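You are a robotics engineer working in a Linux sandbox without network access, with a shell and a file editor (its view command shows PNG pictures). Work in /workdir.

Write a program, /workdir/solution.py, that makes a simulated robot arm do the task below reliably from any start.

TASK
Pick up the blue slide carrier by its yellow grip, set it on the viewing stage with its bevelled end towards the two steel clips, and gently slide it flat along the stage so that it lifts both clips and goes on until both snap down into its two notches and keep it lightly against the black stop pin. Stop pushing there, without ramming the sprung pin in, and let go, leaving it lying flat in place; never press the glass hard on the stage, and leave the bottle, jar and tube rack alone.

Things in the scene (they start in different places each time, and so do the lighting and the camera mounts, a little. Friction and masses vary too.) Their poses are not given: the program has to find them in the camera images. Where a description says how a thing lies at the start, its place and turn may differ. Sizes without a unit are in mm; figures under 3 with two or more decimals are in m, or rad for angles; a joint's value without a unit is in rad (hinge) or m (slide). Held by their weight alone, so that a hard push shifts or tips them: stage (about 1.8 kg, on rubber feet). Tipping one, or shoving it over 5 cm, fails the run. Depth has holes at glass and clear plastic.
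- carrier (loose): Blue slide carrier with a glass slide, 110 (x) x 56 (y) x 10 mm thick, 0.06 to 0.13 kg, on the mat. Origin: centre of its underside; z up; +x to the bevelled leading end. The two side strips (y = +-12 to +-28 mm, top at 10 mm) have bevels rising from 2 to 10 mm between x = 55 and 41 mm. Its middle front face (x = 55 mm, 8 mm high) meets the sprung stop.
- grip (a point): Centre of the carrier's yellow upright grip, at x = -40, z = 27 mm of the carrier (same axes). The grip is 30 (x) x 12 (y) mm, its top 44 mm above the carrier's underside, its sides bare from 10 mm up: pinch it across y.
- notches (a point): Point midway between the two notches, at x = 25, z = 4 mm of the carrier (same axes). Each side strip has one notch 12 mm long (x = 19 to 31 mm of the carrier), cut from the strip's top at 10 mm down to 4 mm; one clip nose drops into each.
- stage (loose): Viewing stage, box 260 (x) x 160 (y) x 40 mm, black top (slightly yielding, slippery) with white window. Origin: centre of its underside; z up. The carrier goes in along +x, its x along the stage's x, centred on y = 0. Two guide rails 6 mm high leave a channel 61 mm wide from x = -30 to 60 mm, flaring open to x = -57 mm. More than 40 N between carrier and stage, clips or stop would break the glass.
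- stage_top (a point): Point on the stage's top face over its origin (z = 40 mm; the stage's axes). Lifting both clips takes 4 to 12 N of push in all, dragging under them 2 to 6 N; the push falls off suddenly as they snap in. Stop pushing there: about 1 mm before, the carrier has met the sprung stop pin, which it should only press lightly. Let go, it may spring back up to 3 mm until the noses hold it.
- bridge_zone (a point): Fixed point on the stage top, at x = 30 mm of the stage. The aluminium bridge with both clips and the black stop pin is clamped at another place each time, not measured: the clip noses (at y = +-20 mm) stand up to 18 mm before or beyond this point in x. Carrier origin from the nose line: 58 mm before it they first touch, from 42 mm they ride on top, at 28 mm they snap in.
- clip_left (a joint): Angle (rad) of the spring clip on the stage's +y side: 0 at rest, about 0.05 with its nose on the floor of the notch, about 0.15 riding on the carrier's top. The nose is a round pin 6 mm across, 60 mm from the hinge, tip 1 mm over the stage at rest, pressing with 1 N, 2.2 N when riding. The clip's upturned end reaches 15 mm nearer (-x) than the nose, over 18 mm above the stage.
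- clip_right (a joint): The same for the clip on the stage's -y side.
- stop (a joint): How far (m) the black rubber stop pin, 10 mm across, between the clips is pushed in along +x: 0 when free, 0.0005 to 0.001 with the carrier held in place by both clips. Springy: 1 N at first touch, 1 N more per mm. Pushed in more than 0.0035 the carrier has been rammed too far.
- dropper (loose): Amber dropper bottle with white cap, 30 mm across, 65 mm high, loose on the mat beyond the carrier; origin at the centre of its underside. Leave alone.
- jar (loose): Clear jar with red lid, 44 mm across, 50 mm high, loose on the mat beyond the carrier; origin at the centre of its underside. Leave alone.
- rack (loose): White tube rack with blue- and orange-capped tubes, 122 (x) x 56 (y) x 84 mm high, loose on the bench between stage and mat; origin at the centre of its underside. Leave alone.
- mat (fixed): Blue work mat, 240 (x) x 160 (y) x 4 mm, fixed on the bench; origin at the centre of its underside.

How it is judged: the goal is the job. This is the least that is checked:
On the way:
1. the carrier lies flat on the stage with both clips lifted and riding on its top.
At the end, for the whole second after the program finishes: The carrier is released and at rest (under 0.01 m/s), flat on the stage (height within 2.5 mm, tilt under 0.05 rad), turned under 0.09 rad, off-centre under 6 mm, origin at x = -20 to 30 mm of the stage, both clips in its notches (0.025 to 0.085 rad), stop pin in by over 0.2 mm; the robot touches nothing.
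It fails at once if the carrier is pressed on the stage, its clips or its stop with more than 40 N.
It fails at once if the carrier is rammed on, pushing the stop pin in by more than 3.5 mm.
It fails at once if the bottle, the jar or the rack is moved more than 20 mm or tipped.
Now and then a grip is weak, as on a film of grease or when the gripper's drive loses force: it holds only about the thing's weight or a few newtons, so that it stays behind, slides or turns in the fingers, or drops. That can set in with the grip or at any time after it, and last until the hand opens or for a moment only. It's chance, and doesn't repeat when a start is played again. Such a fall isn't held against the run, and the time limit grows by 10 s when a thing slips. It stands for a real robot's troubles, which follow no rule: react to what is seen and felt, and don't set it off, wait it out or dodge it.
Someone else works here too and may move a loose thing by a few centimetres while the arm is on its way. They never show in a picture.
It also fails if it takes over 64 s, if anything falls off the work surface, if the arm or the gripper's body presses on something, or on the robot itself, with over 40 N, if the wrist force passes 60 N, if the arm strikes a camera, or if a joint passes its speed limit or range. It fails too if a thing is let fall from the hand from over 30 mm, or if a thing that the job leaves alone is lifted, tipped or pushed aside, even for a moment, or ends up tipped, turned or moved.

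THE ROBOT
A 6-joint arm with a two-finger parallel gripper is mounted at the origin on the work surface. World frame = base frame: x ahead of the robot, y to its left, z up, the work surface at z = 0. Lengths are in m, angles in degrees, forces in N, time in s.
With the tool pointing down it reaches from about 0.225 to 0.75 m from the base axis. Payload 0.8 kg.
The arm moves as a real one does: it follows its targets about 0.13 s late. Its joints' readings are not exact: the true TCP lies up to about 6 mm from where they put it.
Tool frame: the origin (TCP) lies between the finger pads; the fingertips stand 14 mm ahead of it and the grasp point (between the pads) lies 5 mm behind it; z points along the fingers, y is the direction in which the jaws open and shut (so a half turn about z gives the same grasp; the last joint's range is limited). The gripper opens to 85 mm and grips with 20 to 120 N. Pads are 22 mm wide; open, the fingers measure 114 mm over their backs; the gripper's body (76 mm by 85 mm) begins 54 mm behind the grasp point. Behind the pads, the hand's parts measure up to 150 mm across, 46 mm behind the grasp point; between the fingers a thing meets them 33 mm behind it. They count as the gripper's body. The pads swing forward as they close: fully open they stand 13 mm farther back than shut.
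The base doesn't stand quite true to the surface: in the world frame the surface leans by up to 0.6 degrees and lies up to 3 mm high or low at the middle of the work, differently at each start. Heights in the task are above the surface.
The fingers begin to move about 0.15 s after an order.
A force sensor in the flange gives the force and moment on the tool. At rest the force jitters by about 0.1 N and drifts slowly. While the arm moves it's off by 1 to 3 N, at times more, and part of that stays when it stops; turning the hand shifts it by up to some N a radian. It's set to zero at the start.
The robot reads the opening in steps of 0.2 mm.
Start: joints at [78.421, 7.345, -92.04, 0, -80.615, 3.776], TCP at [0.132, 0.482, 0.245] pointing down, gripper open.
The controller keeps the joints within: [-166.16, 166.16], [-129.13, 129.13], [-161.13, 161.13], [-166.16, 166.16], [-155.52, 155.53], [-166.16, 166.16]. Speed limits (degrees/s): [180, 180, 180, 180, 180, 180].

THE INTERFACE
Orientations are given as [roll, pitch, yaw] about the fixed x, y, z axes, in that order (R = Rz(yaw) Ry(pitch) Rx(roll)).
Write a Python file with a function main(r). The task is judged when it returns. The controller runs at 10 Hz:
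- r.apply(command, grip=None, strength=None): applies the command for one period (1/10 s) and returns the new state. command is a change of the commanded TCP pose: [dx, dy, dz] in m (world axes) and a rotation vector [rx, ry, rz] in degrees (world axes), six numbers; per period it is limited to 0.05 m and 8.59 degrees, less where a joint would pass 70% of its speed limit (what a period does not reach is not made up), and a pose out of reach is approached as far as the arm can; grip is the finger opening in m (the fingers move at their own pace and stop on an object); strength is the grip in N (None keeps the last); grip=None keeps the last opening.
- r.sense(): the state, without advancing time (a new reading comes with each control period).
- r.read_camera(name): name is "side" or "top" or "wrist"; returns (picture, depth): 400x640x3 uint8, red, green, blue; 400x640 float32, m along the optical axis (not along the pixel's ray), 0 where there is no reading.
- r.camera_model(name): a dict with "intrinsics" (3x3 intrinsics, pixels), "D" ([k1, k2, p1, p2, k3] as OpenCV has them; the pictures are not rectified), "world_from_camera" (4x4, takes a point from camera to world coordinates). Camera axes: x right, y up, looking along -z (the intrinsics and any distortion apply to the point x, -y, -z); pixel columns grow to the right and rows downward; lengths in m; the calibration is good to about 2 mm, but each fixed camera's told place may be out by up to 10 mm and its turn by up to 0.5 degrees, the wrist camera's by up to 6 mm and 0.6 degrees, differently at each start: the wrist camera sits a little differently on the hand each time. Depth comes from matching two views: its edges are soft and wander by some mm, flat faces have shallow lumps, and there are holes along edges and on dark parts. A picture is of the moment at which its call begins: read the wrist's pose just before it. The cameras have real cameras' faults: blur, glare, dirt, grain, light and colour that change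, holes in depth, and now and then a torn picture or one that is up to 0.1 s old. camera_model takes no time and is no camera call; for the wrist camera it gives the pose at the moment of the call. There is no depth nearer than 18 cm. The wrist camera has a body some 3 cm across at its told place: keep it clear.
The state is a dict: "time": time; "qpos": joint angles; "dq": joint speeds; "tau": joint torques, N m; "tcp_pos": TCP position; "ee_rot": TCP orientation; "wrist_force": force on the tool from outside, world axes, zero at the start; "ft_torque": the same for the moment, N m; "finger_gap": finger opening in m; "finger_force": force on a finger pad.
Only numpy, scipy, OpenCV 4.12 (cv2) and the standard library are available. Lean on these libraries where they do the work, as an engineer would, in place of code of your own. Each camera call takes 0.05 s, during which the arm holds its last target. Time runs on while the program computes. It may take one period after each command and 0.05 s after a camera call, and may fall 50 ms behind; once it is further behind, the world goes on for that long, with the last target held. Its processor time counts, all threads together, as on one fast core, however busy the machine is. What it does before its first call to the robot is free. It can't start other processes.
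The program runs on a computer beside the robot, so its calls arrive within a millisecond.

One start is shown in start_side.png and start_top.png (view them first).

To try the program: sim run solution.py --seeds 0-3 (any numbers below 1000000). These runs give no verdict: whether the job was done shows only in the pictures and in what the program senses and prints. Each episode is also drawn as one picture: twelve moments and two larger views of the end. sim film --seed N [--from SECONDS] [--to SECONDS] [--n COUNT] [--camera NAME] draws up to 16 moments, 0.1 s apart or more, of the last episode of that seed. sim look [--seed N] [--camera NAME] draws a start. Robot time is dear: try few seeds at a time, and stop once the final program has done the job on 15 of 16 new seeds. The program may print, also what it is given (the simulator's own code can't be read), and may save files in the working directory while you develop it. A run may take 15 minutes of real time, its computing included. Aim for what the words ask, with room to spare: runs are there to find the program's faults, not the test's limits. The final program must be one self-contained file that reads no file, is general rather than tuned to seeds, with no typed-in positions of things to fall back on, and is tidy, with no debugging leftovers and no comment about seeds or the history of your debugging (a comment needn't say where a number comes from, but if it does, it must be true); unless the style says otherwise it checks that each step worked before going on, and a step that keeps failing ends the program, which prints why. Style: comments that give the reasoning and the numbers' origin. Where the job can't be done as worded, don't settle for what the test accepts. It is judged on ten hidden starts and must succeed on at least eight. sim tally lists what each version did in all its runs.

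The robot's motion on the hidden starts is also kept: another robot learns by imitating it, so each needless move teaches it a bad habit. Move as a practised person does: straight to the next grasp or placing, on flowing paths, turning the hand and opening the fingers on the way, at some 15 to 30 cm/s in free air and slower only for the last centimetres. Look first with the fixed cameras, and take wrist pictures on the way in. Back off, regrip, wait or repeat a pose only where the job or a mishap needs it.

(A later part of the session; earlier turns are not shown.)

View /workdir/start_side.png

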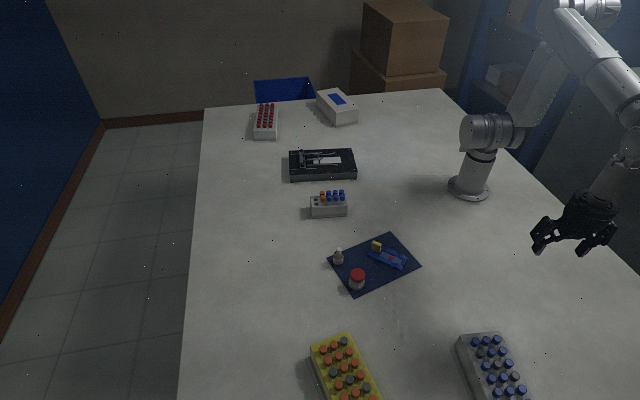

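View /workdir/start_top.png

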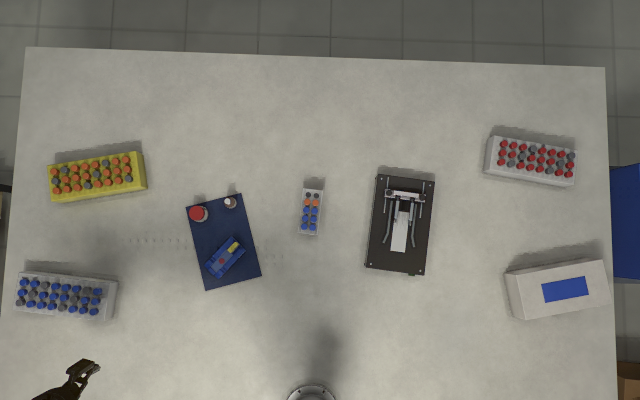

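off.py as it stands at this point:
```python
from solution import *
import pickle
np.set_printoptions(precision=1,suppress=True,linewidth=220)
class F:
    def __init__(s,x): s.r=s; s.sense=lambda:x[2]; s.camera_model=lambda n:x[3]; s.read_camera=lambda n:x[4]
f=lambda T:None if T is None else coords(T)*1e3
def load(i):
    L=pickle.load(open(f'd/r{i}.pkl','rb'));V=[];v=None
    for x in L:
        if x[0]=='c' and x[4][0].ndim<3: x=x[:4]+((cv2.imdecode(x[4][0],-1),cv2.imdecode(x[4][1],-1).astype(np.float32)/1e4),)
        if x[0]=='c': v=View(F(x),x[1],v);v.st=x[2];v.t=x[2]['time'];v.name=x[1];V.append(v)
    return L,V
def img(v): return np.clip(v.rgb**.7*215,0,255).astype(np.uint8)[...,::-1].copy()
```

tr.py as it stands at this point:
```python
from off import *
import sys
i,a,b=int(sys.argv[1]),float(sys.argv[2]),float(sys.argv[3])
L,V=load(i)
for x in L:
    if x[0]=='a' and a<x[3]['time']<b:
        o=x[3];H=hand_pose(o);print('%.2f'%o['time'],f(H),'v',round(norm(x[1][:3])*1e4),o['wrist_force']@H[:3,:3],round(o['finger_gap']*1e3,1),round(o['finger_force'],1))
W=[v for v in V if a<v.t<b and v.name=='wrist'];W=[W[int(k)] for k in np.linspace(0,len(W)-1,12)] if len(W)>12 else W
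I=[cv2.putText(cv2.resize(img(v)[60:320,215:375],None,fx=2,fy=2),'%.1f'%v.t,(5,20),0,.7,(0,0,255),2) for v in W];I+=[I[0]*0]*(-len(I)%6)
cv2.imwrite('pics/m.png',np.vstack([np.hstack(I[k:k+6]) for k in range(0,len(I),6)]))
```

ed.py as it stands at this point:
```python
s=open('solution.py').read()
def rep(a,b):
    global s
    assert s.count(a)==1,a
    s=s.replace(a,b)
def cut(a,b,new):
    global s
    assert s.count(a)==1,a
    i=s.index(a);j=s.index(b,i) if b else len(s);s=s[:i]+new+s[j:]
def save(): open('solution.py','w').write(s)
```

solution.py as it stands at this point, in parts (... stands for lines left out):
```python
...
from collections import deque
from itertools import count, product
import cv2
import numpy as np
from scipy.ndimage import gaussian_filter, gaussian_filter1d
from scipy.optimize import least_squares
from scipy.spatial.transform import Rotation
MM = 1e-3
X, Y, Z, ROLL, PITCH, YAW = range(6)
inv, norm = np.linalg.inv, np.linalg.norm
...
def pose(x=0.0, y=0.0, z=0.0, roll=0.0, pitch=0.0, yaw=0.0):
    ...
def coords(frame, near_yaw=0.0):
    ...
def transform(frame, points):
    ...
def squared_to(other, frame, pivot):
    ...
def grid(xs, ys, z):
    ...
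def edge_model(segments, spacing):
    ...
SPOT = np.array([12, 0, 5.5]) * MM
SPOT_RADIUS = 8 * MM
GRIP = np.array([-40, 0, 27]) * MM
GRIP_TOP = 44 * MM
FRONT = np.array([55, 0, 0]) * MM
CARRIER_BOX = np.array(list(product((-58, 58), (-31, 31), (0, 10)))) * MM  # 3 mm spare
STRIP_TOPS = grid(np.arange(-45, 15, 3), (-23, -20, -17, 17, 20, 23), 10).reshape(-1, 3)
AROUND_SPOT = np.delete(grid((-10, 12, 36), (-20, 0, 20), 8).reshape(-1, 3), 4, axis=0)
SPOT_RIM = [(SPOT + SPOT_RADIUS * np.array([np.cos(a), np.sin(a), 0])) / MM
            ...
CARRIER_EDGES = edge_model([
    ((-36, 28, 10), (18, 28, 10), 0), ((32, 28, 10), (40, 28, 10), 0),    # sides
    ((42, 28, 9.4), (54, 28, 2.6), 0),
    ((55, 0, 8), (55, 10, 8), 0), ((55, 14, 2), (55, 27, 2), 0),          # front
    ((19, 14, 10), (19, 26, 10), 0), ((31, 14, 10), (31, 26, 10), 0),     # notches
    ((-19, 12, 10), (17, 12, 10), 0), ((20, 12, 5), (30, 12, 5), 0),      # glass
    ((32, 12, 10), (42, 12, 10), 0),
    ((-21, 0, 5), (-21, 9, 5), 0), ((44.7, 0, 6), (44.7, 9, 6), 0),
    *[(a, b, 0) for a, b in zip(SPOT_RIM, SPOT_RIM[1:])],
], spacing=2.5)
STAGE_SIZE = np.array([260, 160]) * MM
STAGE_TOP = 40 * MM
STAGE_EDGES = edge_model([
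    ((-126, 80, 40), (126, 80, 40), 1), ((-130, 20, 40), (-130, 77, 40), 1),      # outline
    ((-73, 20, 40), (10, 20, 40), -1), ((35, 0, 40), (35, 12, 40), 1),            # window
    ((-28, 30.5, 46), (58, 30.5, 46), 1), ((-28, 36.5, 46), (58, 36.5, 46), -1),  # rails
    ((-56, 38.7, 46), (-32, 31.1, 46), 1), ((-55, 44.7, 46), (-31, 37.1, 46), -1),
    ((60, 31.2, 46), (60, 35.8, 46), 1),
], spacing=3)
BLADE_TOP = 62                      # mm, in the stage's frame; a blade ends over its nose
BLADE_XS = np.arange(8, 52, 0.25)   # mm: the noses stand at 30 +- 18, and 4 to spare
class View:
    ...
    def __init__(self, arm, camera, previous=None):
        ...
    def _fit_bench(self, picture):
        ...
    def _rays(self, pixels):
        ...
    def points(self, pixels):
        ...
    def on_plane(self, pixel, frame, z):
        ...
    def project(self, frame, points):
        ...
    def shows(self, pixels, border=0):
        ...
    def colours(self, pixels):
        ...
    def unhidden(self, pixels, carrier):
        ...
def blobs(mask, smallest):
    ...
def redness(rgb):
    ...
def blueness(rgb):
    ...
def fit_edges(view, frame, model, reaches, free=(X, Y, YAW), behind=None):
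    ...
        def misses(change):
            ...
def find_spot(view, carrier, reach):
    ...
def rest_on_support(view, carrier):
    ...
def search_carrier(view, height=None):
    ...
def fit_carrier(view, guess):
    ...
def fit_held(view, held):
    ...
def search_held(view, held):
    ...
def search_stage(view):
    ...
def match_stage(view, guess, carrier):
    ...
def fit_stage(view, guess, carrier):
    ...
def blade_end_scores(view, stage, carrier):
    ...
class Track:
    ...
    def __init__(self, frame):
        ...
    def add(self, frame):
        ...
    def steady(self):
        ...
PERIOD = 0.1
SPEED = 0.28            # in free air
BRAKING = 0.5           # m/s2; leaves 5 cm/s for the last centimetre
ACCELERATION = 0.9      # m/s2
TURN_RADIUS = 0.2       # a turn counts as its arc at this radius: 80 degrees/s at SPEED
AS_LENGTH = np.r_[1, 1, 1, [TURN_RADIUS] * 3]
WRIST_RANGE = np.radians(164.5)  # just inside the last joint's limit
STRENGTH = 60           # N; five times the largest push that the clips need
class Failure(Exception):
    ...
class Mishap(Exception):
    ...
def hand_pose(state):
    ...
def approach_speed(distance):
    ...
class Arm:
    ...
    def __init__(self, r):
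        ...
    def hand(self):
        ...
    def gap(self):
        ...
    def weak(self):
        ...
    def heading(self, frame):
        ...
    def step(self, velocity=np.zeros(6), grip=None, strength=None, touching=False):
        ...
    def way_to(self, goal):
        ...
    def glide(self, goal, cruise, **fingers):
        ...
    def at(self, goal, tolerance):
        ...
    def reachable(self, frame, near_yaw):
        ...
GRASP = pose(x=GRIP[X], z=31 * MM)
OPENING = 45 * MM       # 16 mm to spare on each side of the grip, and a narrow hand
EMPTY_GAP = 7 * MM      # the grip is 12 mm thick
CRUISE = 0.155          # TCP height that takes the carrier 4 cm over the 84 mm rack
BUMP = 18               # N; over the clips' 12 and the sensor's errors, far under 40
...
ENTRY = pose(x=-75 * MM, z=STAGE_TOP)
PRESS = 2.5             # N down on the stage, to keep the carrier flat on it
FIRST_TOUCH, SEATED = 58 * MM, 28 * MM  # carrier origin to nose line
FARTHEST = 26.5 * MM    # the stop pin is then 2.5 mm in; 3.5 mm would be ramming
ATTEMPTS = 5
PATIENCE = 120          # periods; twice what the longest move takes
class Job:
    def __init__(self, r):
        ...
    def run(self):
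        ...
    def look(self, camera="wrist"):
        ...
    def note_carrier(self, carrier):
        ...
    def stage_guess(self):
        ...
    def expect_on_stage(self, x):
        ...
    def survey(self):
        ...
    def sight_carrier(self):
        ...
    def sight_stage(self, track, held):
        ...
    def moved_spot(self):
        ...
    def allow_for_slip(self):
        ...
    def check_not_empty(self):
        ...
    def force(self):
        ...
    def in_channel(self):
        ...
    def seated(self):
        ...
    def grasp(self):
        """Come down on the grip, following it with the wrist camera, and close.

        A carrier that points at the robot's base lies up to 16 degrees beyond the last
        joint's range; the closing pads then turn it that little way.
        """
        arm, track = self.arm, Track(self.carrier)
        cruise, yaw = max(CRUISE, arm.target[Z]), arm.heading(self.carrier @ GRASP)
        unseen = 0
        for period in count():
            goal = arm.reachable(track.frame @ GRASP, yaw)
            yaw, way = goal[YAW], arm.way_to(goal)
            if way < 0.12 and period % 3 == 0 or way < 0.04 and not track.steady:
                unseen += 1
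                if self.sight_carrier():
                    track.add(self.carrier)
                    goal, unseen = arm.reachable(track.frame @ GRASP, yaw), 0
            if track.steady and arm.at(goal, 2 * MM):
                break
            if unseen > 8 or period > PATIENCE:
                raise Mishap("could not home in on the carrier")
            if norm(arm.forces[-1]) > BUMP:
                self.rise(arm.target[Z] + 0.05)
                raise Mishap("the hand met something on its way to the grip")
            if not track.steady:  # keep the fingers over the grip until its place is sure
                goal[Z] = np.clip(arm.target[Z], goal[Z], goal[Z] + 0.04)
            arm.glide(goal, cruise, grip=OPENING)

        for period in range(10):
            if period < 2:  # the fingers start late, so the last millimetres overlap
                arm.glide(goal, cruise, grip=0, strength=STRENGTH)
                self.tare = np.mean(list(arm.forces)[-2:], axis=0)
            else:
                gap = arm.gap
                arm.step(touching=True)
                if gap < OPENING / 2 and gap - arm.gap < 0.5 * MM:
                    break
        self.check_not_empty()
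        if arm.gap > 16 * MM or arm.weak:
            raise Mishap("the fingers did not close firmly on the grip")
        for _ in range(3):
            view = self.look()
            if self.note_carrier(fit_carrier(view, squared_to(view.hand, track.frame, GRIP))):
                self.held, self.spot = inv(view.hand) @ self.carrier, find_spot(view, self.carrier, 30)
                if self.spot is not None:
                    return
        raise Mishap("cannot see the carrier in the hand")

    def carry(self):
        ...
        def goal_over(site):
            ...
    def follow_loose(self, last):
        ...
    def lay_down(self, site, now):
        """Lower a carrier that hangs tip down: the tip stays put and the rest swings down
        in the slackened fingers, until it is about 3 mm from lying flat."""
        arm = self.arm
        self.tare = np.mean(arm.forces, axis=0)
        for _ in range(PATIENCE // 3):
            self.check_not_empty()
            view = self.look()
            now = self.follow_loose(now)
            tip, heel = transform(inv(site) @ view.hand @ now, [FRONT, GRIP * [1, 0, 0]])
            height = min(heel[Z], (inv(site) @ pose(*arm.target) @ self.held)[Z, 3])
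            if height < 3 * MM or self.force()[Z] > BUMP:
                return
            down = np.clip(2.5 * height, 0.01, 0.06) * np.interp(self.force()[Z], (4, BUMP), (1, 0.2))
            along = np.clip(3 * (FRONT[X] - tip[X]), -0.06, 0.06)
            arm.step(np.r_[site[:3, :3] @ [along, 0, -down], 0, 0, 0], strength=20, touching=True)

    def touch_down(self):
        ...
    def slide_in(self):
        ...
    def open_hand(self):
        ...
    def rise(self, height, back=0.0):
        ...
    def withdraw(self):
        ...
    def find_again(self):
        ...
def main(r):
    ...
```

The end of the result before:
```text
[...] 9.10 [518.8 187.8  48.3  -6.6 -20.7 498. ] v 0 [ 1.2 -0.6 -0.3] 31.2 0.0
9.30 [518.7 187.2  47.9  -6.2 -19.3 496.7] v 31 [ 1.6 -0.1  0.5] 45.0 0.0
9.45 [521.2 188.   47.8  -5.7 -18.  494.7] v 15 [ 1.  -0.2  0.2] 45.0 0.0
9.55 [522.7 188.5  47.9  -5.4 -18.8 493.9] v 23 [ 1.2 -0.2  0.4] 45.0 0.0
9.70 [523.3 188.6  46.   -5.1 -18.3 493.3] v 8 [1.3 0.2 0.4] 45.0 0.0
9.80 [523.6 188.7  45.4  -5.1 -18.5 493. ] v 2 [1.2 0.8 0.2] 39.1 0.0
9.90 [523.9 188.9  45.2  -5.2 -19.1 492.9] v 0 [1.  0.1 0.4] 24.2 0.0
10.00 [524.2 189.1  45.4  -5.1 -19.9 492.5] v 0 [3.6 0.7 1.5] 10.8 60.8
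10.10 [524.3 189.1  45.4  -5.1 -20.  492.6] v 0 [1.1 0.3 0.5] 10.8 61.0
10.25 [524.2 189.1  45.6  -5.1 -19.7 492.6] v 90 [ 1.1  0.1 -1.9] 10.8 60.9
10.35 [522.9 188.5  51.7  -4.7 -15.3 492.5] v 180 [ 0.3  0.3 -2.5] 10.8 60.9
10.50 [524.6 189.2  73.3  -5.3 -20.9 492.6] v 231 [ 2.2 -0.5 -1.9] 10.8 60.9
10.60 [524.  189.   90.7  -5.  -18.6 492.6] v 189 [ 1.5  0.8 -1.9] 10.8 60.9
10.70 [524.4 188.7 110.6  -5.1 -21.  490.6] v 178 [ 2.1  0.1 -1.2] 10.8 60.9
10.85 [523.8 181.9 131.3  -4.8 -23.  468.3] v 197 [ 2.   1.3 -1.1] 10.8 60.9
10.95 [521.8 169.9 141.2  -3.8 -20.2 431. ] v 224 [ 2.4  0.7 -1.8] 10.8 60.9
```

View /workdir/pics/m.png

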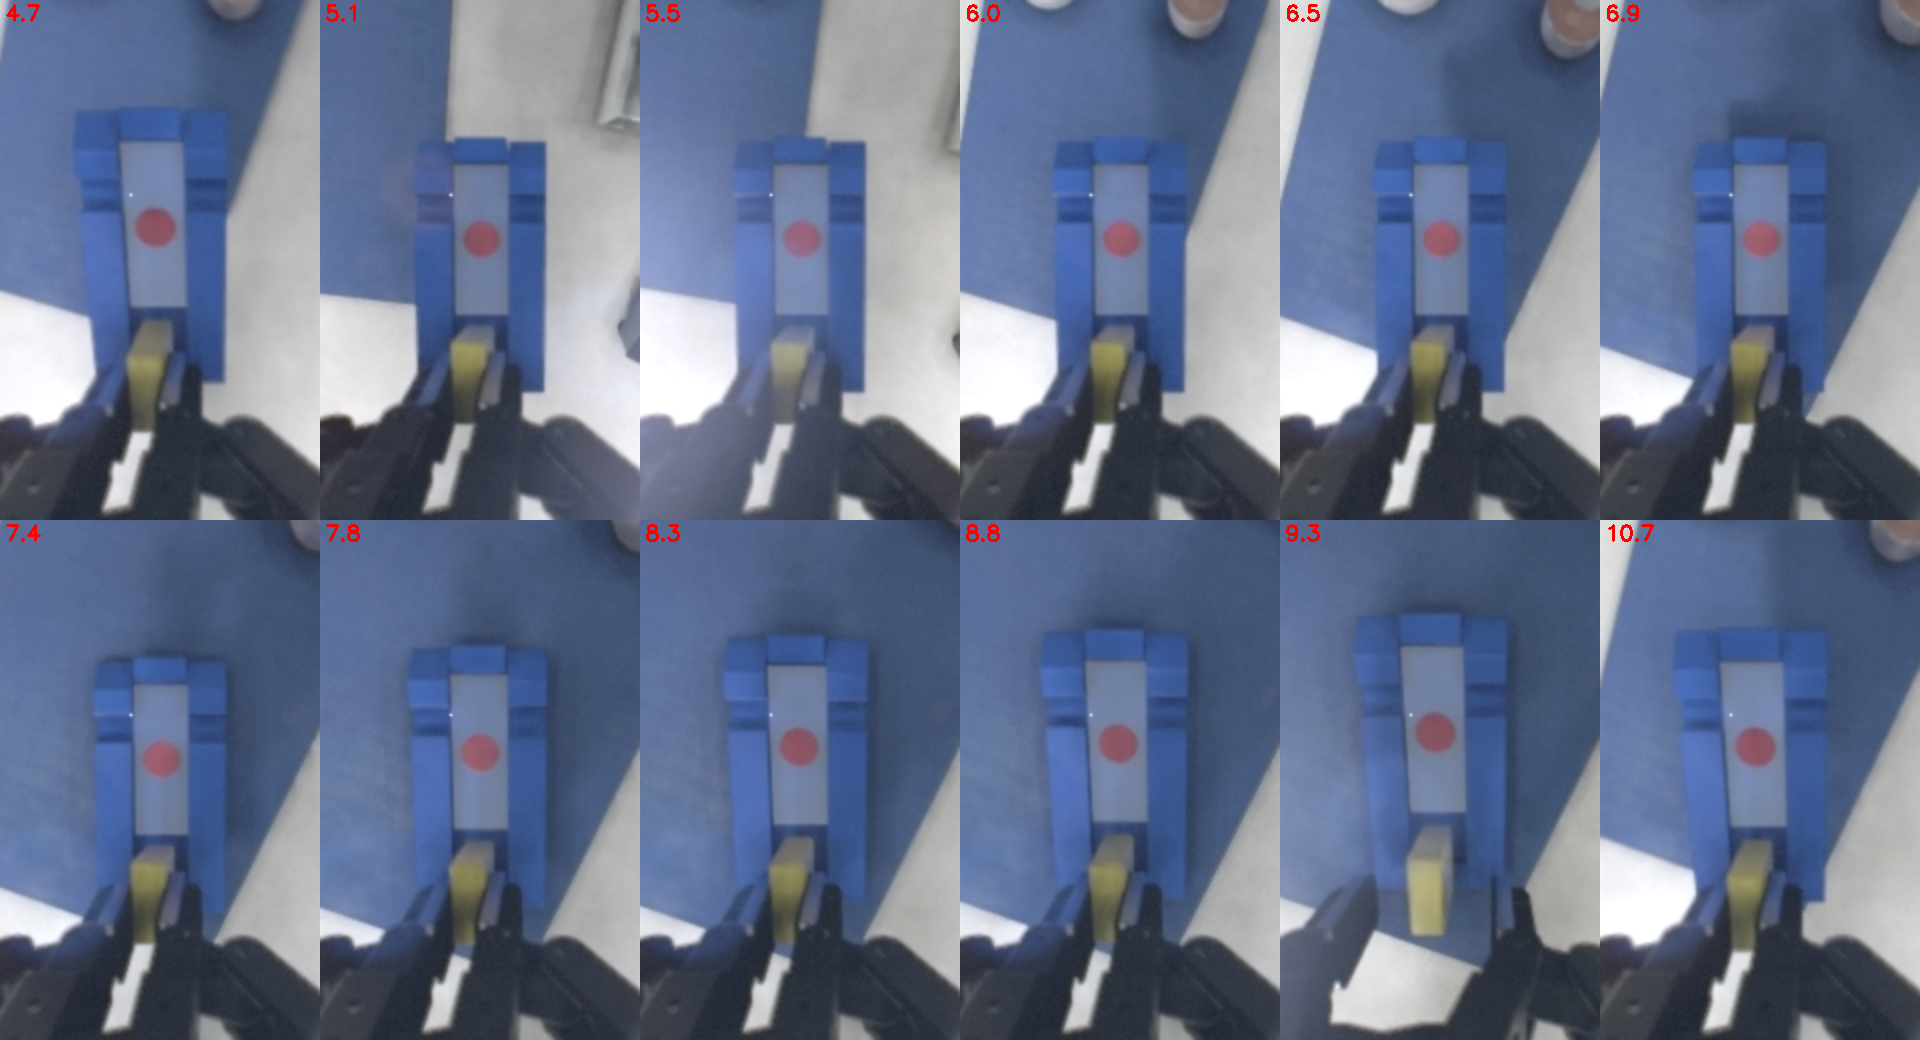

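```bash
cd /workdir; cat > t6.py <<'E'
from off import *
import cProfile,pstats,time
L,V=load(17);cv2.imwrite('pics/m2.png',np.vstack([np.hstack([img(v) for v in V[k:][:3]]) for k in (-6,-3)]))
for i in (19,22):
    L,V=load(i);t=0;n=0
    for x in L:
        if x[0]=='c':n+=1
        else:
            e=x[3]['time']-t-.1-.05*n;t=x[3]['time'];n=0
            if e>.005:print('%.1f:+%.2f'%(t,e),end=' ')
    print()
S=search_stage(V[0])
def a():
    for v in V[1:5]: fit_carrier(v,rest_on_support(v,search_carrier(v,.004)))
    for v in [v for v in V if 7.9<v.t<9.2][:4]: C=v.hand@inv(GRASP);s=fit_stage(v,match_stage(v,S,C),C);list(blade_end_scores(v,s,C))
cProfile.run('a()','/tmp/p');pstats.Stats('/tmp/p').sort_stats('cumtime').print_stats(16)
E
python3 t6.py | cut -c1-150; python3 tr.py 20 3.8 6
```

View /workdir/pics/m2.png

```text


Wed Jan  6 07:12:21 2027    /tmp/p

         119851 function calls (119460 primitive calls) in 0.309 seconds

   Ordered by: cumulative time
   List reduced from 318 to 16 due to restriction <16>

   ncalls  tottime  percall  cumtime  percall filename:lineno(function)
        1    0.000    0.000    0.309    0.309 {built-in method builtins.exec}
        1    0.000    0.000    0.308    0.308 <string>:1(<module>)
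        1    0.000    0.000    0.308    0.308 /workdir/t6.py:13(a)
       16    0.006    0.000    0.127    0.008 /workdir/solution.py:208(fit_edges)
        4    0.003    0.001    0.118    0.029 /workdir/solution.py:274(search_carrier)
      701    0.004    0.000    0.102    0.000 /workdir/solution.py:166(project)
        4    0.000    0.000    0.088    0.022 /workdir/solution.py:307(fit_carrier)
  311/105    0.000    0.000    0.086    0.001 {built-in method builtins.max}
       16    0.000    0.000    0.086    0.005 /workdir/solution.py:315(<genexpr>)
      701    0.080    0.000    0.080    0.000 {projectPoints}


3.90 [ 548.3  272.1   41.4    3.7   22.2 3062.9] v 0 [2.9 6.7 6.1] 10.8 60.8
4.05 [ 548.1  272.1   41.5    3.8   21.9 3062.9] v 90 [ 2.2  5.4 -0.9] 10.8 60.0
4.15 [ 546.3  271.2   46.7    7.3   17.1 3063. ] v 180 [ 2.1  6.1 -2.7] 10.8 60.0
4.30 [ 548.   272.2   68.6    4.2   21.8 3063.1] v 237 [ 2.2  4.8 -2.2] 10.8 60.0
4.40 [ 547.5  272.1   86.7    5.    20.1 3063. ] v 195 [ 1.1  5.4 -1.1] 10.8 60.0
4.50 [ 547.8  272.1  107.2    3.7   22.2 3059.5] v 174 [ 1.6  4.8 -0.1] 11.1 46.1
4.65 [ 546.3  267.6  128.5    1.7   24.  3028.4] v 176 [ 2.2  3.4 -0.6] 10.6 64.3
4.75 [ 543.2  258.6  138.5    2.2   22.1 2976. ] v 187 [ 1.7  3.9 -0.1] 10.6 64.3
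4.85 [ 538.6  244.3  147.8    1.2   21.7 2894.8] v 191 [ 1.3  4.1 -0.2] 10.6 64.4
5.05 [ 531.2  222.1  154.     0.7   20.3 2774.5] v 130 [1.  3.8 0.1] 10.6 64.5
5.20 [ 527.   211.2  155.     2.3   18.3 2712.8] v 70 [ 1.6  4.5 -0.4] 10.6 64.5
5.35 [ 524.9  204.8  156.8    1.3   18.7 2677. ] v 22 [ 0.9  5.  -0.5] 10.6 64.5
5.50 [ 524.2  203.9  158.4    1.5   18.5 2673.1] v 59 [ 1.1  4.7 -1.1] 10.6 64.5
5.65 [ 525.6  208.7  160.9    1.2   19.2 2702.9] v 114 [ 1.2  5.7 -0.2] 10.6 64.5
5.80 [ 529.   219.9  160.6    1.3   19.9 2764.5] v 167 [ 1.2  5.4 -0.3] 10.6 64.5
5.95 [ 532.8  234.1  154.5    3.    19.2 2843.6] v 155 [ 2.   6.2 -0.4] 10.6 64.5
```

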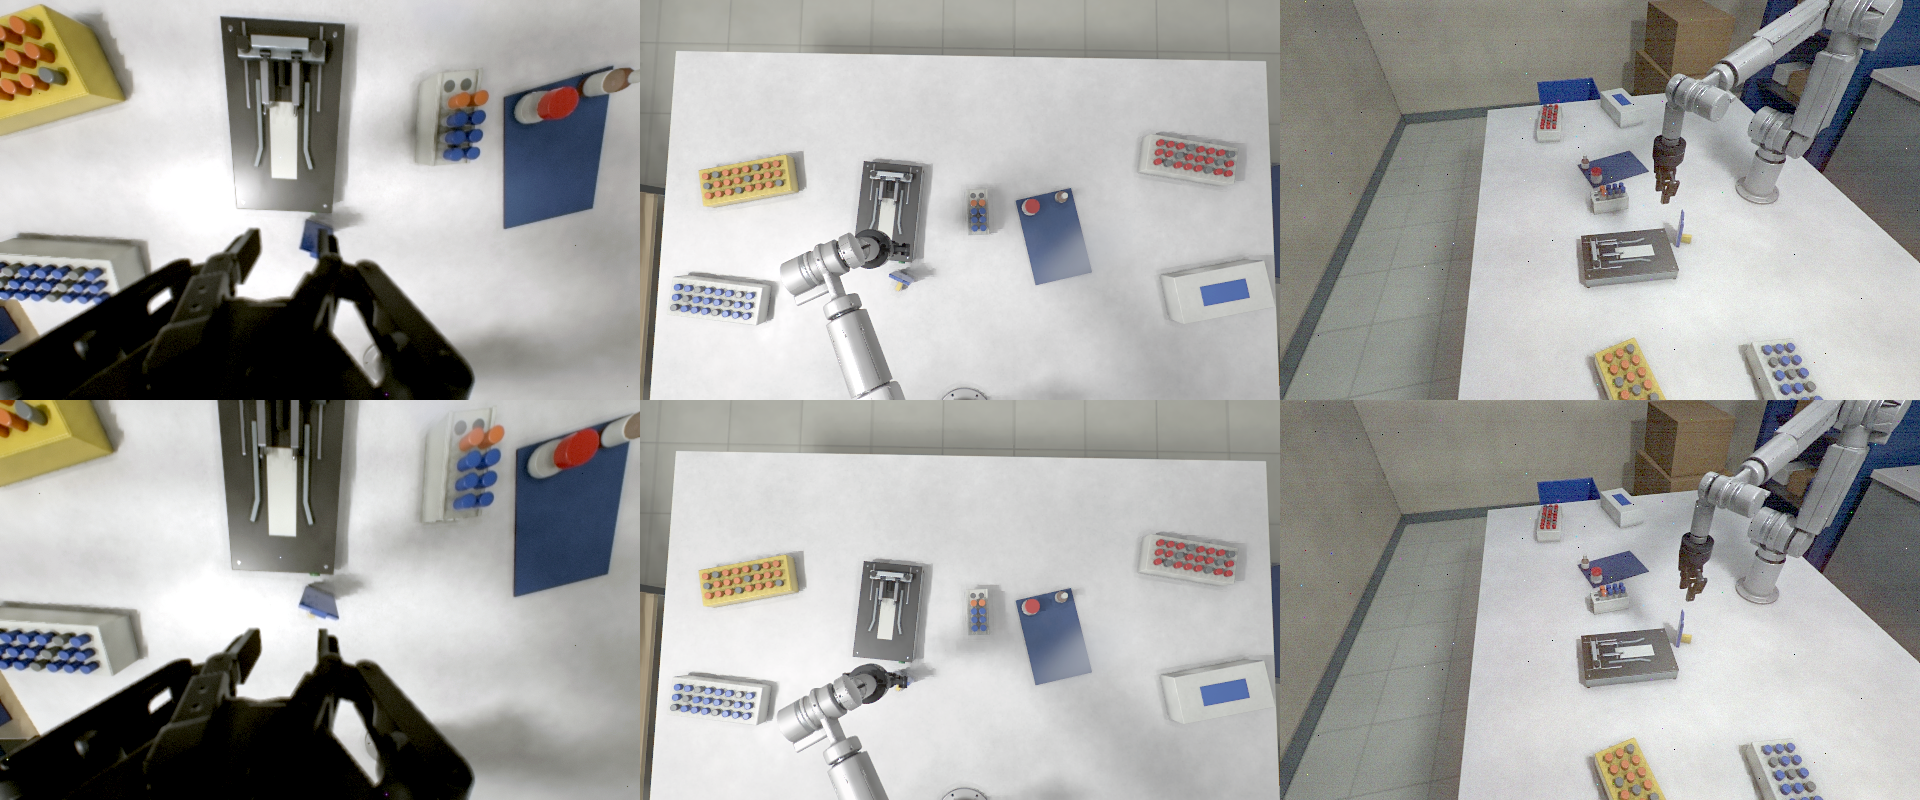

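```bash
cd /workdir; python3 - <<'E'
from ed import *
rep("strength=20, touching=True","touching=True")
rep("in the slackened fingers, until","between the pads, until")
save()
E
awk 'length>100{print FILENAME":"NR": "length}' solution.py; sed -n '/^class Track/,$p' solution.py
```

```text
solution.py:264: 101
solution.py:378: 101
solution.py:435: 103
solution.py:503: 103
solution.py:758: 103
solution.py:775: 101
solution.py:830: 102
class Track:
    """Successive sightings of a thing.  The median outvotes a torn or stale picture,
    yet follows within two pictures if someone moves the thing."""

    def __init__(self, frame):
        self.frame = frame
        self.sightings = []

    def add(self, frame):
        self.sightings.append(coords(frame, coords(self.frame)[YAW] if not self.sightings
                                     else self.sightings[-1][YAW]))
        recent = np.array(self.sightings[-3:])
        six = np.median(recent, axis=0) if len(recent) == 3 else recent[-1].copy()
        # A stale picture taken on the way down puts the thing too low, never too high.
        six[Z] = np.percentile(np.array(self.sightings)[-4:, Z], 50, method="higher")
        self.frame = pose(*six)

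    @property
    def steady(self):
        """Whether the last two sightings agree."""
        return len(self.sightings) > 1 and norm((self.sightings[-1] - self.sightings[-2])[:2]) < 3 * MM


# ------------------------------------------------------------------------ moving

PERIOD = 0.1
SPEED = 0.28            # in free air
BRAKING = 0.5           # m/s2; leaves 5 cm/s for the last centimetre
ACCELERATION = 0.9      # m/s2
TURN_RADIUS = 0.2       # a turn counts as its arc at this radius: 80 degrees/s at SPEED
AS_LENGTH = np.r_[1, 1, 1, [TURN_RADIUS] * 3]
WRIST_RANGE = np.radians(164.5)  # just inside the last joint's limit
STRENGTH = 60           # N; five times the largest push that the clips need


class Failure(Exception):
    """The job cannot be finished."""


class Mishap(Exception):
    """A step went wrong in a way that a fresh grasp can mend."""


def hand_pose(state):
    return pose(*state["tcp_pos"], *np.radians(state["ee_rot"])) @ pose(roll=np.pi)


def approach_speed(distance):
    """Speed from which the arm brakes smoothly within the distance."""
    ease = BRAKING * 0.13  # the last millimetres fade out at the pace of the arm's lag
    return min(SPEED, np.sqrt(2 * BRAKING * distance + ease ** 2) - ease)


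class Arm:
    """Keeps the commanded hand pose (six numbers, yaw not wrapped) and moves it."""

    def __init__(self, r):
        self.r = r
        self.state = r.sense()
        joints = np.radians(self.state["qpos"])
        # With the hand pointing down its yaw is the first joint less the last.
        self.target = coords(self.hand, joints[0] - joints[5])
        # The TCP lies a little beside the plane in which the arm unfolds.
        self.sideways = self.target[:2] @ [np.sin(joints[0]), -np.cos(joints[0])]
        self.velocity = np.zeros(6)
        self.forces = deque([np.zeros(3)], maxlen=4)
        self.pad_forces = deque([0.0], maxlen=3)

    @property
    def hand(self):
        return hand_pose(self.state)

    @property
    def gap(self):
        return self.state["finger_gap"]

    @property
    def weak(self):
        """Whether the fingers press with well under the ordered strength."""
        return self.pad_forces[-1] < STRENGTH / 2

    def heading(self, frame):
        """The first joint's angle with the hand there: the middle of the yaw's range."""
        x, y = frame[:2, 3]
        return np.arctan2(y, x) + np.arcsin(self.sideways / np.hypot(x, y))

    def step(self, velocity=np.zeros(6), grip=None, strength=None, touching=False):
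        goal = self.target + velocity * PERIOD
        turn = Rotation.from_euler("xyz", goal[3:]) * Rotation.from_euler("xyz", self.target[3:]).inv()
        self.state = self.r.apply(np.r_[velocity[:3] * PERIOD, turn.as_rotvec(degrees=True)],
                                  grip=grip, strength=strength)
        self.forces.append(np.array(self.state["wrist_force"]))
        self.pad_forces.append(self.state["finger_force"])
        # The arm trails its target by about this step and a fifth of the one before.
        # Whatever else it is off by in free air (sag, a step cut short) goes into the books.
        off = coords(self.hand, goal[YAW]) - goal + (0.97 * velocity + 0.2 * self.velocity) * PERIOD
        slow = max(norm(velocity * AS_LENGTH), norm(self.velocity * AS_LENGTH)) < 0.04
        if not touching and (slow or norm(off * AS_LENGTH) > 10 * MM):
            goal += 0.5 * off
        self.target, self.velocity = goal, velocity

    def way_to(self, goal):
        """Length of the level part of a move, turning included."""
        return norm(np.delete((goal - self.target) * AS_LENGTH, Z))

    def glide(self, goal, cruise, **fingers):
        """One period along an arch: up to the cruising height, over, and down on the goal.

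        It is a field, not a fixed path, so the goal may change as pictures come in.
        """
        way, height = self.way_to(goal), self.target[Z]
        # The descent is a parabola: 10 cm up at 10 cm away, still 3 cm up at 1 cm.
        level = min(max(cruise, goal[Z]), goal[Z] + np.sqrt(0.1 * max(way - 1.5 * MM, 0)))
        if way < 8 * MM:  # not worth climbing again for
            level = min(level, max(height, goal[Z]))
        climb = level - height
        clear = np.interp(climb, (0.02, 0.06), (1, 0))  # set off only when nearly high enough
        wanted = (goal - self.target) * clear * approach_speed(way) / max(way, 1e-9)
        wanted[Z] = np.sign(climb) * approach_speed(abs(climb))
        wanted /= max(1, norm(wanted * AS_LENGTH) / SPEED)
        change = wanted - self.velocity
        change /= max(1, norm(change * AS_LENGTH) / (ACCELERATION * PERIOD))
        self.step(self.velocity + change, **fingers)

    def at(self, goal, tolerance):
        return max(self.way_to(goal), abs(goal[Z] - self.target[Z])) < tolerance

    def reachable(self, frame, near_yaw):
        """Six numbers for a hand pose, its yaw kept within the last joint's range."""
        goal, middle = coords(frame, near_yaw), self.heading(frame)
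        goal[YAW] = np.clip(goal[YAW], middle - WRIST_RANGE, middle + WRIST_RANGE)
        return goal


# ----------------------------------------------------------------------- the job

# The fingertips, 14 mm below the TCP, end 7 mm over the carrier's strips: more than
# the wrist camera's place may be out.
GRASP = pose(x=GRIP[X], z=31 * MM)
OPENING = 45 * MM       # 16 mm to spare on each side of the grip, and a narrow hand
EMPTY_GAP = 7 * MM      # the grip is 12 mm thick
CRUISE = 0.155          # TCP height that takes the carrier 4 cm over the 84 mm rack
BUMP = 18               # N; over the clips' 12 and the sensor's errors, far under 40
# Here the carrier lies wholly on the stage, its tip just between the rails and 17 mm
# short of the nearest place that a clip's upturned end can have.
ENTRY = pose(x=-75 * MM, z=STAGE_TOP)
PRESS = 2.5             # N down on the stage, to keep the carrier flat on it
FIRST_TOUCH, SEATED = 58 * MM, 28 * MM  # carrier origin to nose line
FARTHEST = 26.5 * MM    # the stop pin is then 2.5 mm in; 3.5 mm would be ramming
ATTEMPTS = 5
PATIENCE = 120          # periods; twice what the longest move takes


class Job:
    def __init__(self, r):
        self.arm = Arm(r)
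        self.view = None
        self.carrier = self.stage = None  # where they were last seen resting
        self.lie = None                   # the carrier's pose relative to the bench
        self.held = None                  # the carrier's pose in the hand when gripped
        self.spot = None                  # the pixel of its red spot, so held
        self.blade_scores = []
        self.nose = None                  # stage x of the clips' noses
        self.tare = np.zeros(3)

    def run(self):
        self.survey()
        for attempt in range(ATTEMPTS):
            try:
                if attempt:
                    self.find_again()
                if not self.seated():
                    self.grasp()
                    if not self.in_channel():
                        self.carry()
                        self.touch_down()
                    self.slide_in()
                    self.open_hand()
                self.withdraw()
                return
            except Mishap as mishap:
                print(f"{self.arm.state['time']:.1f} s: {mishap}")
                self.open_hand()
        raise Failure(f"the carrier is not seated after {ATTEMPTS} attempts")

    # -- looking and feeling

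    def look(self, camera="wrist"):
        self.view = View(self.arm, camera, self.view)
        return self.view

    def note_carrier(self, carrier):
        """Remember the carrier as found in the latest view; says whether it was found."""
        if carrier is None:
            return False
        self.carrier = carrier
        if self.in_channel():  # the rails confuse the fitted yaw, but they also set it
            self.carrier = squared_to(self.stage, carrier, SPOT)
        self.lie = inv(self.view.bench) @ self.carrier
        return True

    def stage_guess(self):
        """The stage's last place, standing on the bench as the latest view has it."""
        x, y, *_, yaw = coords(inv(self.view.bench) @ self.stage)
        return self.view.bench @ pose(x, y, yaw=yaw)

    def expect_on_stage(self, x):
        """Note that the carrier is next to be looked for in the channel, at stage x."""
        self.lie = inv(self.view.bench) @ self.stage_guess() @ pose(x=x, z=STAGE_TOP)

    def survey(self):
        for _ in range(5):
            view = self.look("top")
            if self.stage is None:
                self.stage = search_stage(view)
            if self.carrier is None and not self.note_carrier(search_carrier(view)):
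                self.note_carrier(search_carrier(self.look("side")))
            if self.carrier is not None and self.stage is not None:
                return
        raise Failure(f"cannot find the {'stage' if self.stage is None else 'carrier'}")

    def sight_carrier(self):
        """Measure the resting carrier in a new wrist picture; says whether that worked."""
        view = self.look()
        guesses = [view.bench @ self.lie]
        found = search_carrier(view, self.lie[Z, 3])
        if found is not None:  # close up there is no depth, so keep the tilt seen before
            six = coords(inv(view.bench) @ found)
            six[[ROLL, PITCH]] = coords(self.lie)[[ROLL, PITCH]]
            guesses.insert(0, view.bench @ pose(*six))
        return any(self.note_carrier(fit_carrier(view, rest_on_support(view, guess)))
                   for guess in guesses)

    def sight_stage(self, track, held):
        """Measure the stage and its clips in the latest view, past the held carrier."""
        carrier = self.view.hand @ held
        stage = fit_stage(self.view, match_stage(self.view, self.stage_guess(), carrier), carrier)
        if stage is None:
            return
        track.add(stage)
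        self.stage = track.frame
        self.blade_scores += blade_end_scores(self.view, stage, carrier)
        # One extra vote of nought keeps a place seen only once from winning by chance.
        score = np.nansum(self.blade_scores, axis=0) / (np.isfinite(self.blade_scores).sum(0) + 1)
        self.nose = BLADE_XS[score.argmax()] * MM if score.max() > 0.01 else None

    def moved_spot(self):
        """How far the red spot has moved in the wrist picture, which shows any slip in the
        hand: zero if it has not, infinite if it is gone.

        A slip of 1 mm along the grip, 3 mm down or 2 degrees of pitch moves it 0.7 rows or
        more; it is steady to 0.3.  Columns count less, as the pads give a little sideways.
        A second picture must agree, since the first may be torn.
        """
        shifts = []
        for _ in range(2):
            view = self.look()
            spot = find_spot(view, view.hand @ self.held, 30)
            shifts.append(np.full(2, np.inf) if spot is None else spot - self.spot)
            if np.all(np.abs(shifts[-1]) < (1.6, 0.7)):
                return np.zeros(2)
        return min(shifts, key=norm)

    def allow_for_slip(self):
        """While the carrier lies on the stage, follow any slip along the grip; say if any."""
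        shift = self.moved_spot()
        if not np.isfinite(shift).all():
            raise Mishap("lost sight of the carrier in the hand")
        if shift.any():
            self.spot = self.spot + shift
            slip = self.view.on_plane(self.spot, self.view.hand @ self.held, SPOT[Z]) - SPOT
            self.held = self.held @ pose(x=slip[X])
            # By then the pads stand 4 mm over the grip's end.
            if abs((self.held @ GRASP)[X, 3]) > 8 * MM:
                raise Mishap("the fingers slid along the grip")
        return shift.any()

    def check_not_empty(self):
        if self.arm.gap < EMPTY_GAP or max(self.arm.pad_forces) < 0.05:
            raise Mishap("the carrier is not between the fingers")

    def force(self):
        """Force on the hand in the stage's axes, since the last tare."""
        return (self.arm.forces[-1] - self.tare) @ self.stage[:3, :3]

    def in_channel(self):
        """Whether the carrier lies on the stage so that it only needs pushing on."""
        if not self.blade_scores:  # the stage has not been seen from close by yet
            return False
        x, y, z, roll, pitch, yaw = coords(inv(self.stage) @ self.carrier)
        return (-0.1 < x < 0.03 and abs(y) < 5 * MM and abs(yaw) < 0.12
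                and abs(z - STAGE_TOP) < 2.5 * MM and np.hypot(roll, pitch) < 0.05)

    def seated(self):
        """Whether the noses are past the notches' edges, 3 mm before the seated place."""
        return (self.nose is not None and self.in_channel()
                and abs(self.nose - (inv(self.stage) @ self.carrier)[X, 3] - SEATED) < 2 * MM)

    # -- steps

    def grasp(self):
        """Come down on the grip, following it with the wrist camera, and close.

        A carrier that points at the robot's base lies up to 16 degrees beyond the last
        joint's range; the closing pads then turn it that little way.
        """
        arm, track = self.arm, Track(self.carrier)
        cruise, yaw = max(CRUISE, arm.target[Z]), arm.heading(self.carrier @ GRASP)
        unseen = 0
        for period in count():
            goal = arm.reachable(track.frame @ GRASP, yaw)
            yaw, way = goal[YAW], arm.way_to(goal)
            if way < 0.12 and period % 3 == 0 or way < 0.04 and not track.steady:
                unseen += 1
                if self.sight_carrier():
                    track.add(self.carrier)
                    goal, unseen = arm.reachable(track.frame @ GRASP, yaw), 0
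            if track.steady and arm.at(goal, 2 * MM):
                break
            if unseen > 8 or period > PATIENCE:
                raise Mishap("could not home in on the carrier")
            if norm(arm.forces[-1]) > BUMP:
                self.rise(arm.target[Z] + 0.05)
                raise Mishap("the hand met something on its way to the grip")
            if not track.steady:  # keep the fingers over the grip until its place is sure
                goal[Z] = np.clip(arm.target[Z], goal[Z], goal[Z] + 0.04)
            arm.glide(goal, cruise, grip=OPENING)

        for period in range(10):
            if period < 2:  # the fingers start late, so the last millimetres overlap
                arm.glide(goal, cruise, grip=0, strength=STRENGTH)
                self.tare = np.mean(list(arm.forces)[-2:], axis=0)
            else:
                gap = arm.gap
                arm.step(touching=True)
                if gap < OPENING / 2 and gap - arm.gap < 0.5 * MM:
                    break
        self.check_not_empty()
        if arm.gap > 16 * MM or arm.weak:
            raise Mishap("the fingers did not close firmly on the grip")
        for _ in range(3):
            view = self.look()
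            if self.note_carrier(fit_carrier(view, squared_to(view.hand, track.frame, GRIP))):
                self.held, self.spot = inv(view.hand) @ self.carrier, find_spot(view, self.carrier, 30)
                if self.spot is not None:
                    return
        raise Mishap("cannot see the carrier in the hand")

    def carry(self):
        """Take the carrier to just over the channel's entry, watching it and the stage.

        If it comes loose in the fingers it is laid down for a fresh grasp, where it came
        from or on the stage, whichever is nearer.
        """
        arm, track = self.arm, Track(self.stage)
        now, loose, going_back = self.held, False, False

        def goal_over(site):
            # A loose carrier hangs tip down: it is the tip that is brought over its place.
            shift = transform(self.held, FRONT) - transform(now, FRONT)
            hand = site @ pose(z=8 * MM if loose else MM) @ inv(self.held) @ pose(*shift * [1, 0, 1])
            return arm.reachable(hand, coords(hand, arm.target[YAW])[YAW] if site is self.carrier
                                 else arm.heading(hand)), CRUISE + max(shift[Z], 0)

        for period in count():
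            self.check_not_empty()
            way = arm.way_to(goal_over(self.stage @ ENTRY)[0])
            if period % 3 == 2 or loose or arm.weak or way < 0.04 and not track.steady:
                if loose:
                    self.look()
                elif self.moved_spot().any() or arm.weak:
                    loose, going_back = True, arm.way_to(goal_over(self.carrier)[0]) < way
                if loose:
                    now = self.follow_loose(now)
                if way < 0.12 and not going_back:
                    self.sight_stage(track, now)
            site = self.carrier if going_back else self.stage @ ENTRY
            goal, cruise = goal_over(site)
            sure = going_back or track.steady
            over_site = sure and arm.way_to(goal) < 8 * MM
            bumped = norm(arm.forces[-1]) > BUMP and period > 1
            if loose and over_site and (bumped or arm.target[Z] < goal[Z] + 8 * MM):
                if not going_back:
                    self.expect_on_stage(ENTRY[X, 3])
                self.lay_down(site, now)
                raise Mishap("the carrier came loose in the fingers")
            if over_site and (bumped or arm.at(goal, 1.5 * MM)):
                return
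            if bumped or period > PATIENCE:
                raise Failure("the carrier met something on the way" if bumped
                              else "could not home in on the stage")
            if not sure:  # keep the carrier over the clips until the stage's place is sure
                goal[Z] = np.clip(arm.target[Z], goal[Z], goal[Z] + 0.04)
            arm.glide(goal, cruise)

    def follow_loose(self, last):
        """Where in the hand the loose carrier is now, by the latest view."""
        now, share = fit_held(self.view, last)
        if share < 0.65:
            now = search_held(self.view, self.held)
        return last if now is None else now

    def lay_down(self, site, now):
        """Lower a carrier that hangs tip down: the tip stays put and the rest swings down
        between the pads, until it is about 3 mm from lying flat."""
        arm = self.arm
        self.tare = np.mean(arm.forces, axis=0)
        for _ in range(PATIENCE // 3):
            self.check_not_empty()
            view = self.look()
            now = self.follow_loose(now)
            tip, heel = transform(inv(site) @ view.hand @ now, [FRONT, GRIP * [1, 0, 0]])
            height = min(heel[Z], (inv(site) @ pose(*arm.target) @ self.held)[Z, 3])
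            if height < 3 * MM or self.force()[Z] > BUMP:
                return
            down = np.clip(2.5 * height, 0.01, 0.06) * np.interp(self.force()[Z], (4, BUMP), (1, 0.2))
            along = np.clip(3 * (FRONT[X] - tip[X]), -0.06, 0.06)
            arm.step(np.r_[site[:3, :3] @ [along, 0, -down], 0, 0, 0], touching=True)

    def touch_down(self):
        """Sink until the stage is felt.  The contact is stiff (about 15 N a mm, measured)
        and the arm stops 0.2 s late, so 3 mm/s keeps it near 10 N at worst."""
        arm = self.arm
        self.tare = np.median(arm.forces, axis=0)
        self.expect_on_stage(ENTRY[X, 3])
        for _ in range(25):
            height = (inv(self.stage) @ arm.hand @ self.held)[Z, 3] - STAGE_TOP
            # A light touch is believed only where it is expected: the reading is noisy.
            if self.force()[Z] > (1.8 if height < 1.2 * MM else 5):
                if height > 1.5 * MM:
                    raise Mishap("the carrier touched down before it was flat on the stage")
                return
            arm.step(np.r_[0, 0, -3 * MM, 0, 0, 0], touching=True)
        raise Mishap("the stage was not felt under the carrier")

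    def slide_in(self):
        """Push along the channel, pressing lightly down, until the clips have snapped in.

        As the noses roll over the notches' edges they pull the carrier on: the push falls
        by some 8 N, and it comes back as the hand catches up with the carrier.
        """
        arm = self.arm
        drag = low = None  # the push while the clips ride on top, and its least since
        was_weak = False
        for period in range(2 * PATIENCE):
            self.check_not_empty()
            if (period % 5 == 4 or was_weak) and self.allow_for_slip() or arm.weak != was_weak:
                drag = low = None  # a slip lets the push fall too, but is no snap
            was_weak = arm.weak
            force = self.force()
            push = -force[X]
            aim = coords(inv(self.stage) @ pose(*arm.target) @ self.held)
            self.expect_on_stage(aim[X])
            if self.nose is None and push > 3.5 and aim[X] > BLADE_XS[0] * MM - FIRST_TOUCH:
                # The clips were not seen, so go by feel: this much push takes about 2 mm.
                self.nose = (inv(self.stage) @ arm.hand @ self.held)[X, 3] + FIRST_TOUCH - 2 * MM
            to_nose = np.inf if self.nose is None else self.nose - aim[X]

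            snapped = False
            if to_nose < SEATED + 7 * MM:  # well past the other fall, at the bevels' crest
                if drag is None or push > drag and drag - low < 3:
                    drag = low = push
                low = min(low, push)
                snapped = drag - low >= 3 and push > low + 1
            if snapped and (to_nose < SEATED + 0.2 * MM or push > max(2.5, low + 3)):
                return
            if to_nose < FARTHEST + 0.1 * MM:
                raise Mishap("the clips were not felt to snap in")
            if push > BUMP:
                raise Mishap("the carrier jams")

            # Brisk up to the clips, gentle while lifting them, creeping for the snap.
            speed = np.interp(to_nose / MM, (29, 33, 40, 60, 72), (4, 6, 20, 20, 45)) * MM
            if self.nose is None:
                speed = 10 * MM
            speed = min(speed, 15 * MM * (period + 1), (to_nose - FARTHEST) / PERIOD)
            # Steer to the channel's middle, but give way to a rail.  The force gains undo
            # under half of an error each period, which the arm's lag allows.
            rubbing = force[Y] - np.clip(force[Y], -3, 3)
            sideways = -aim[Y] + 0.5 * MM * rubbing
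            upwards = np.clip(0.3 * MM * (force[Z] - PRESS), -2 * MM, 5 * MM)
            arm.step(np.r_[self.stage[:3, :3] @ [speed, sideways, upwards], 0, 0, -aim[YAW]],
                     touching=True)
        raise Mishap("the clips were not reached")

    def open_hand(self):
        """Open until the pads are clear of the grip, braking if the arm is under way."""
        for _ in range(8):
            fast = norm(self.arm.velocity * AS_LENGTH) > 0.07
            self.arm.step(self.arm.velocity * 0.5 * fast, grip=OPENING, touching=True)
            if self.arm.gap > 18 * MM:
                return
        raise Failure("the hand does not open")

    def rise(self, height, back=0.0):
        goal = coords(pose(*self.arm.target) @ pose(x=-back), self.arm.target[YAW])
        goal[Z] = max(height, goal[Z])
        for _ in range(PATIENCE // 5):
            if self.arm.at(goal, 3 * MM):
                return
            self.arm.glide(goal, goal[Z])

    def withdraw(self):
        """Lift the fingers well clear of the grip and check that the carrier stayed seated."""
        self.rise((self.stage @ ENTRY @ GRASP)[Z, 3] + 0.06)
        for _ in range(3):
            self.arm.step()
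            if self.sight_carrier():
                stage = fit_stage(self.view, self.stage_guess(), self.carrier)
                self.stage = self.stage_guess() if stage is None else stage
                if self.seated():
                    return
        raise Mishap("the carrier is not seated")

    def find_again(self):
        """Find the carrier after a mishap: right here, or else from higher and farther back."""
        if self.sight_carrier() or self.sight_carrier():
            return
        for height, back in ((CRUISE + 0.02, 0), (CRUISE + 0.06, 0.07)):
            self.rise(height, back)
            for camera in ("wrist", "top", "side"):
                if self.note_carrier(search_carrier(self.look(camera))):
                    return
        raise Failure("the carrier is out of sight or no longer lies grip up")


def main(r):
    try:
        Job(r).run()
        print("The carrier is seated under both clips.")
    except Failure as failure:
        print(f"Stopped: {failure}.")
```

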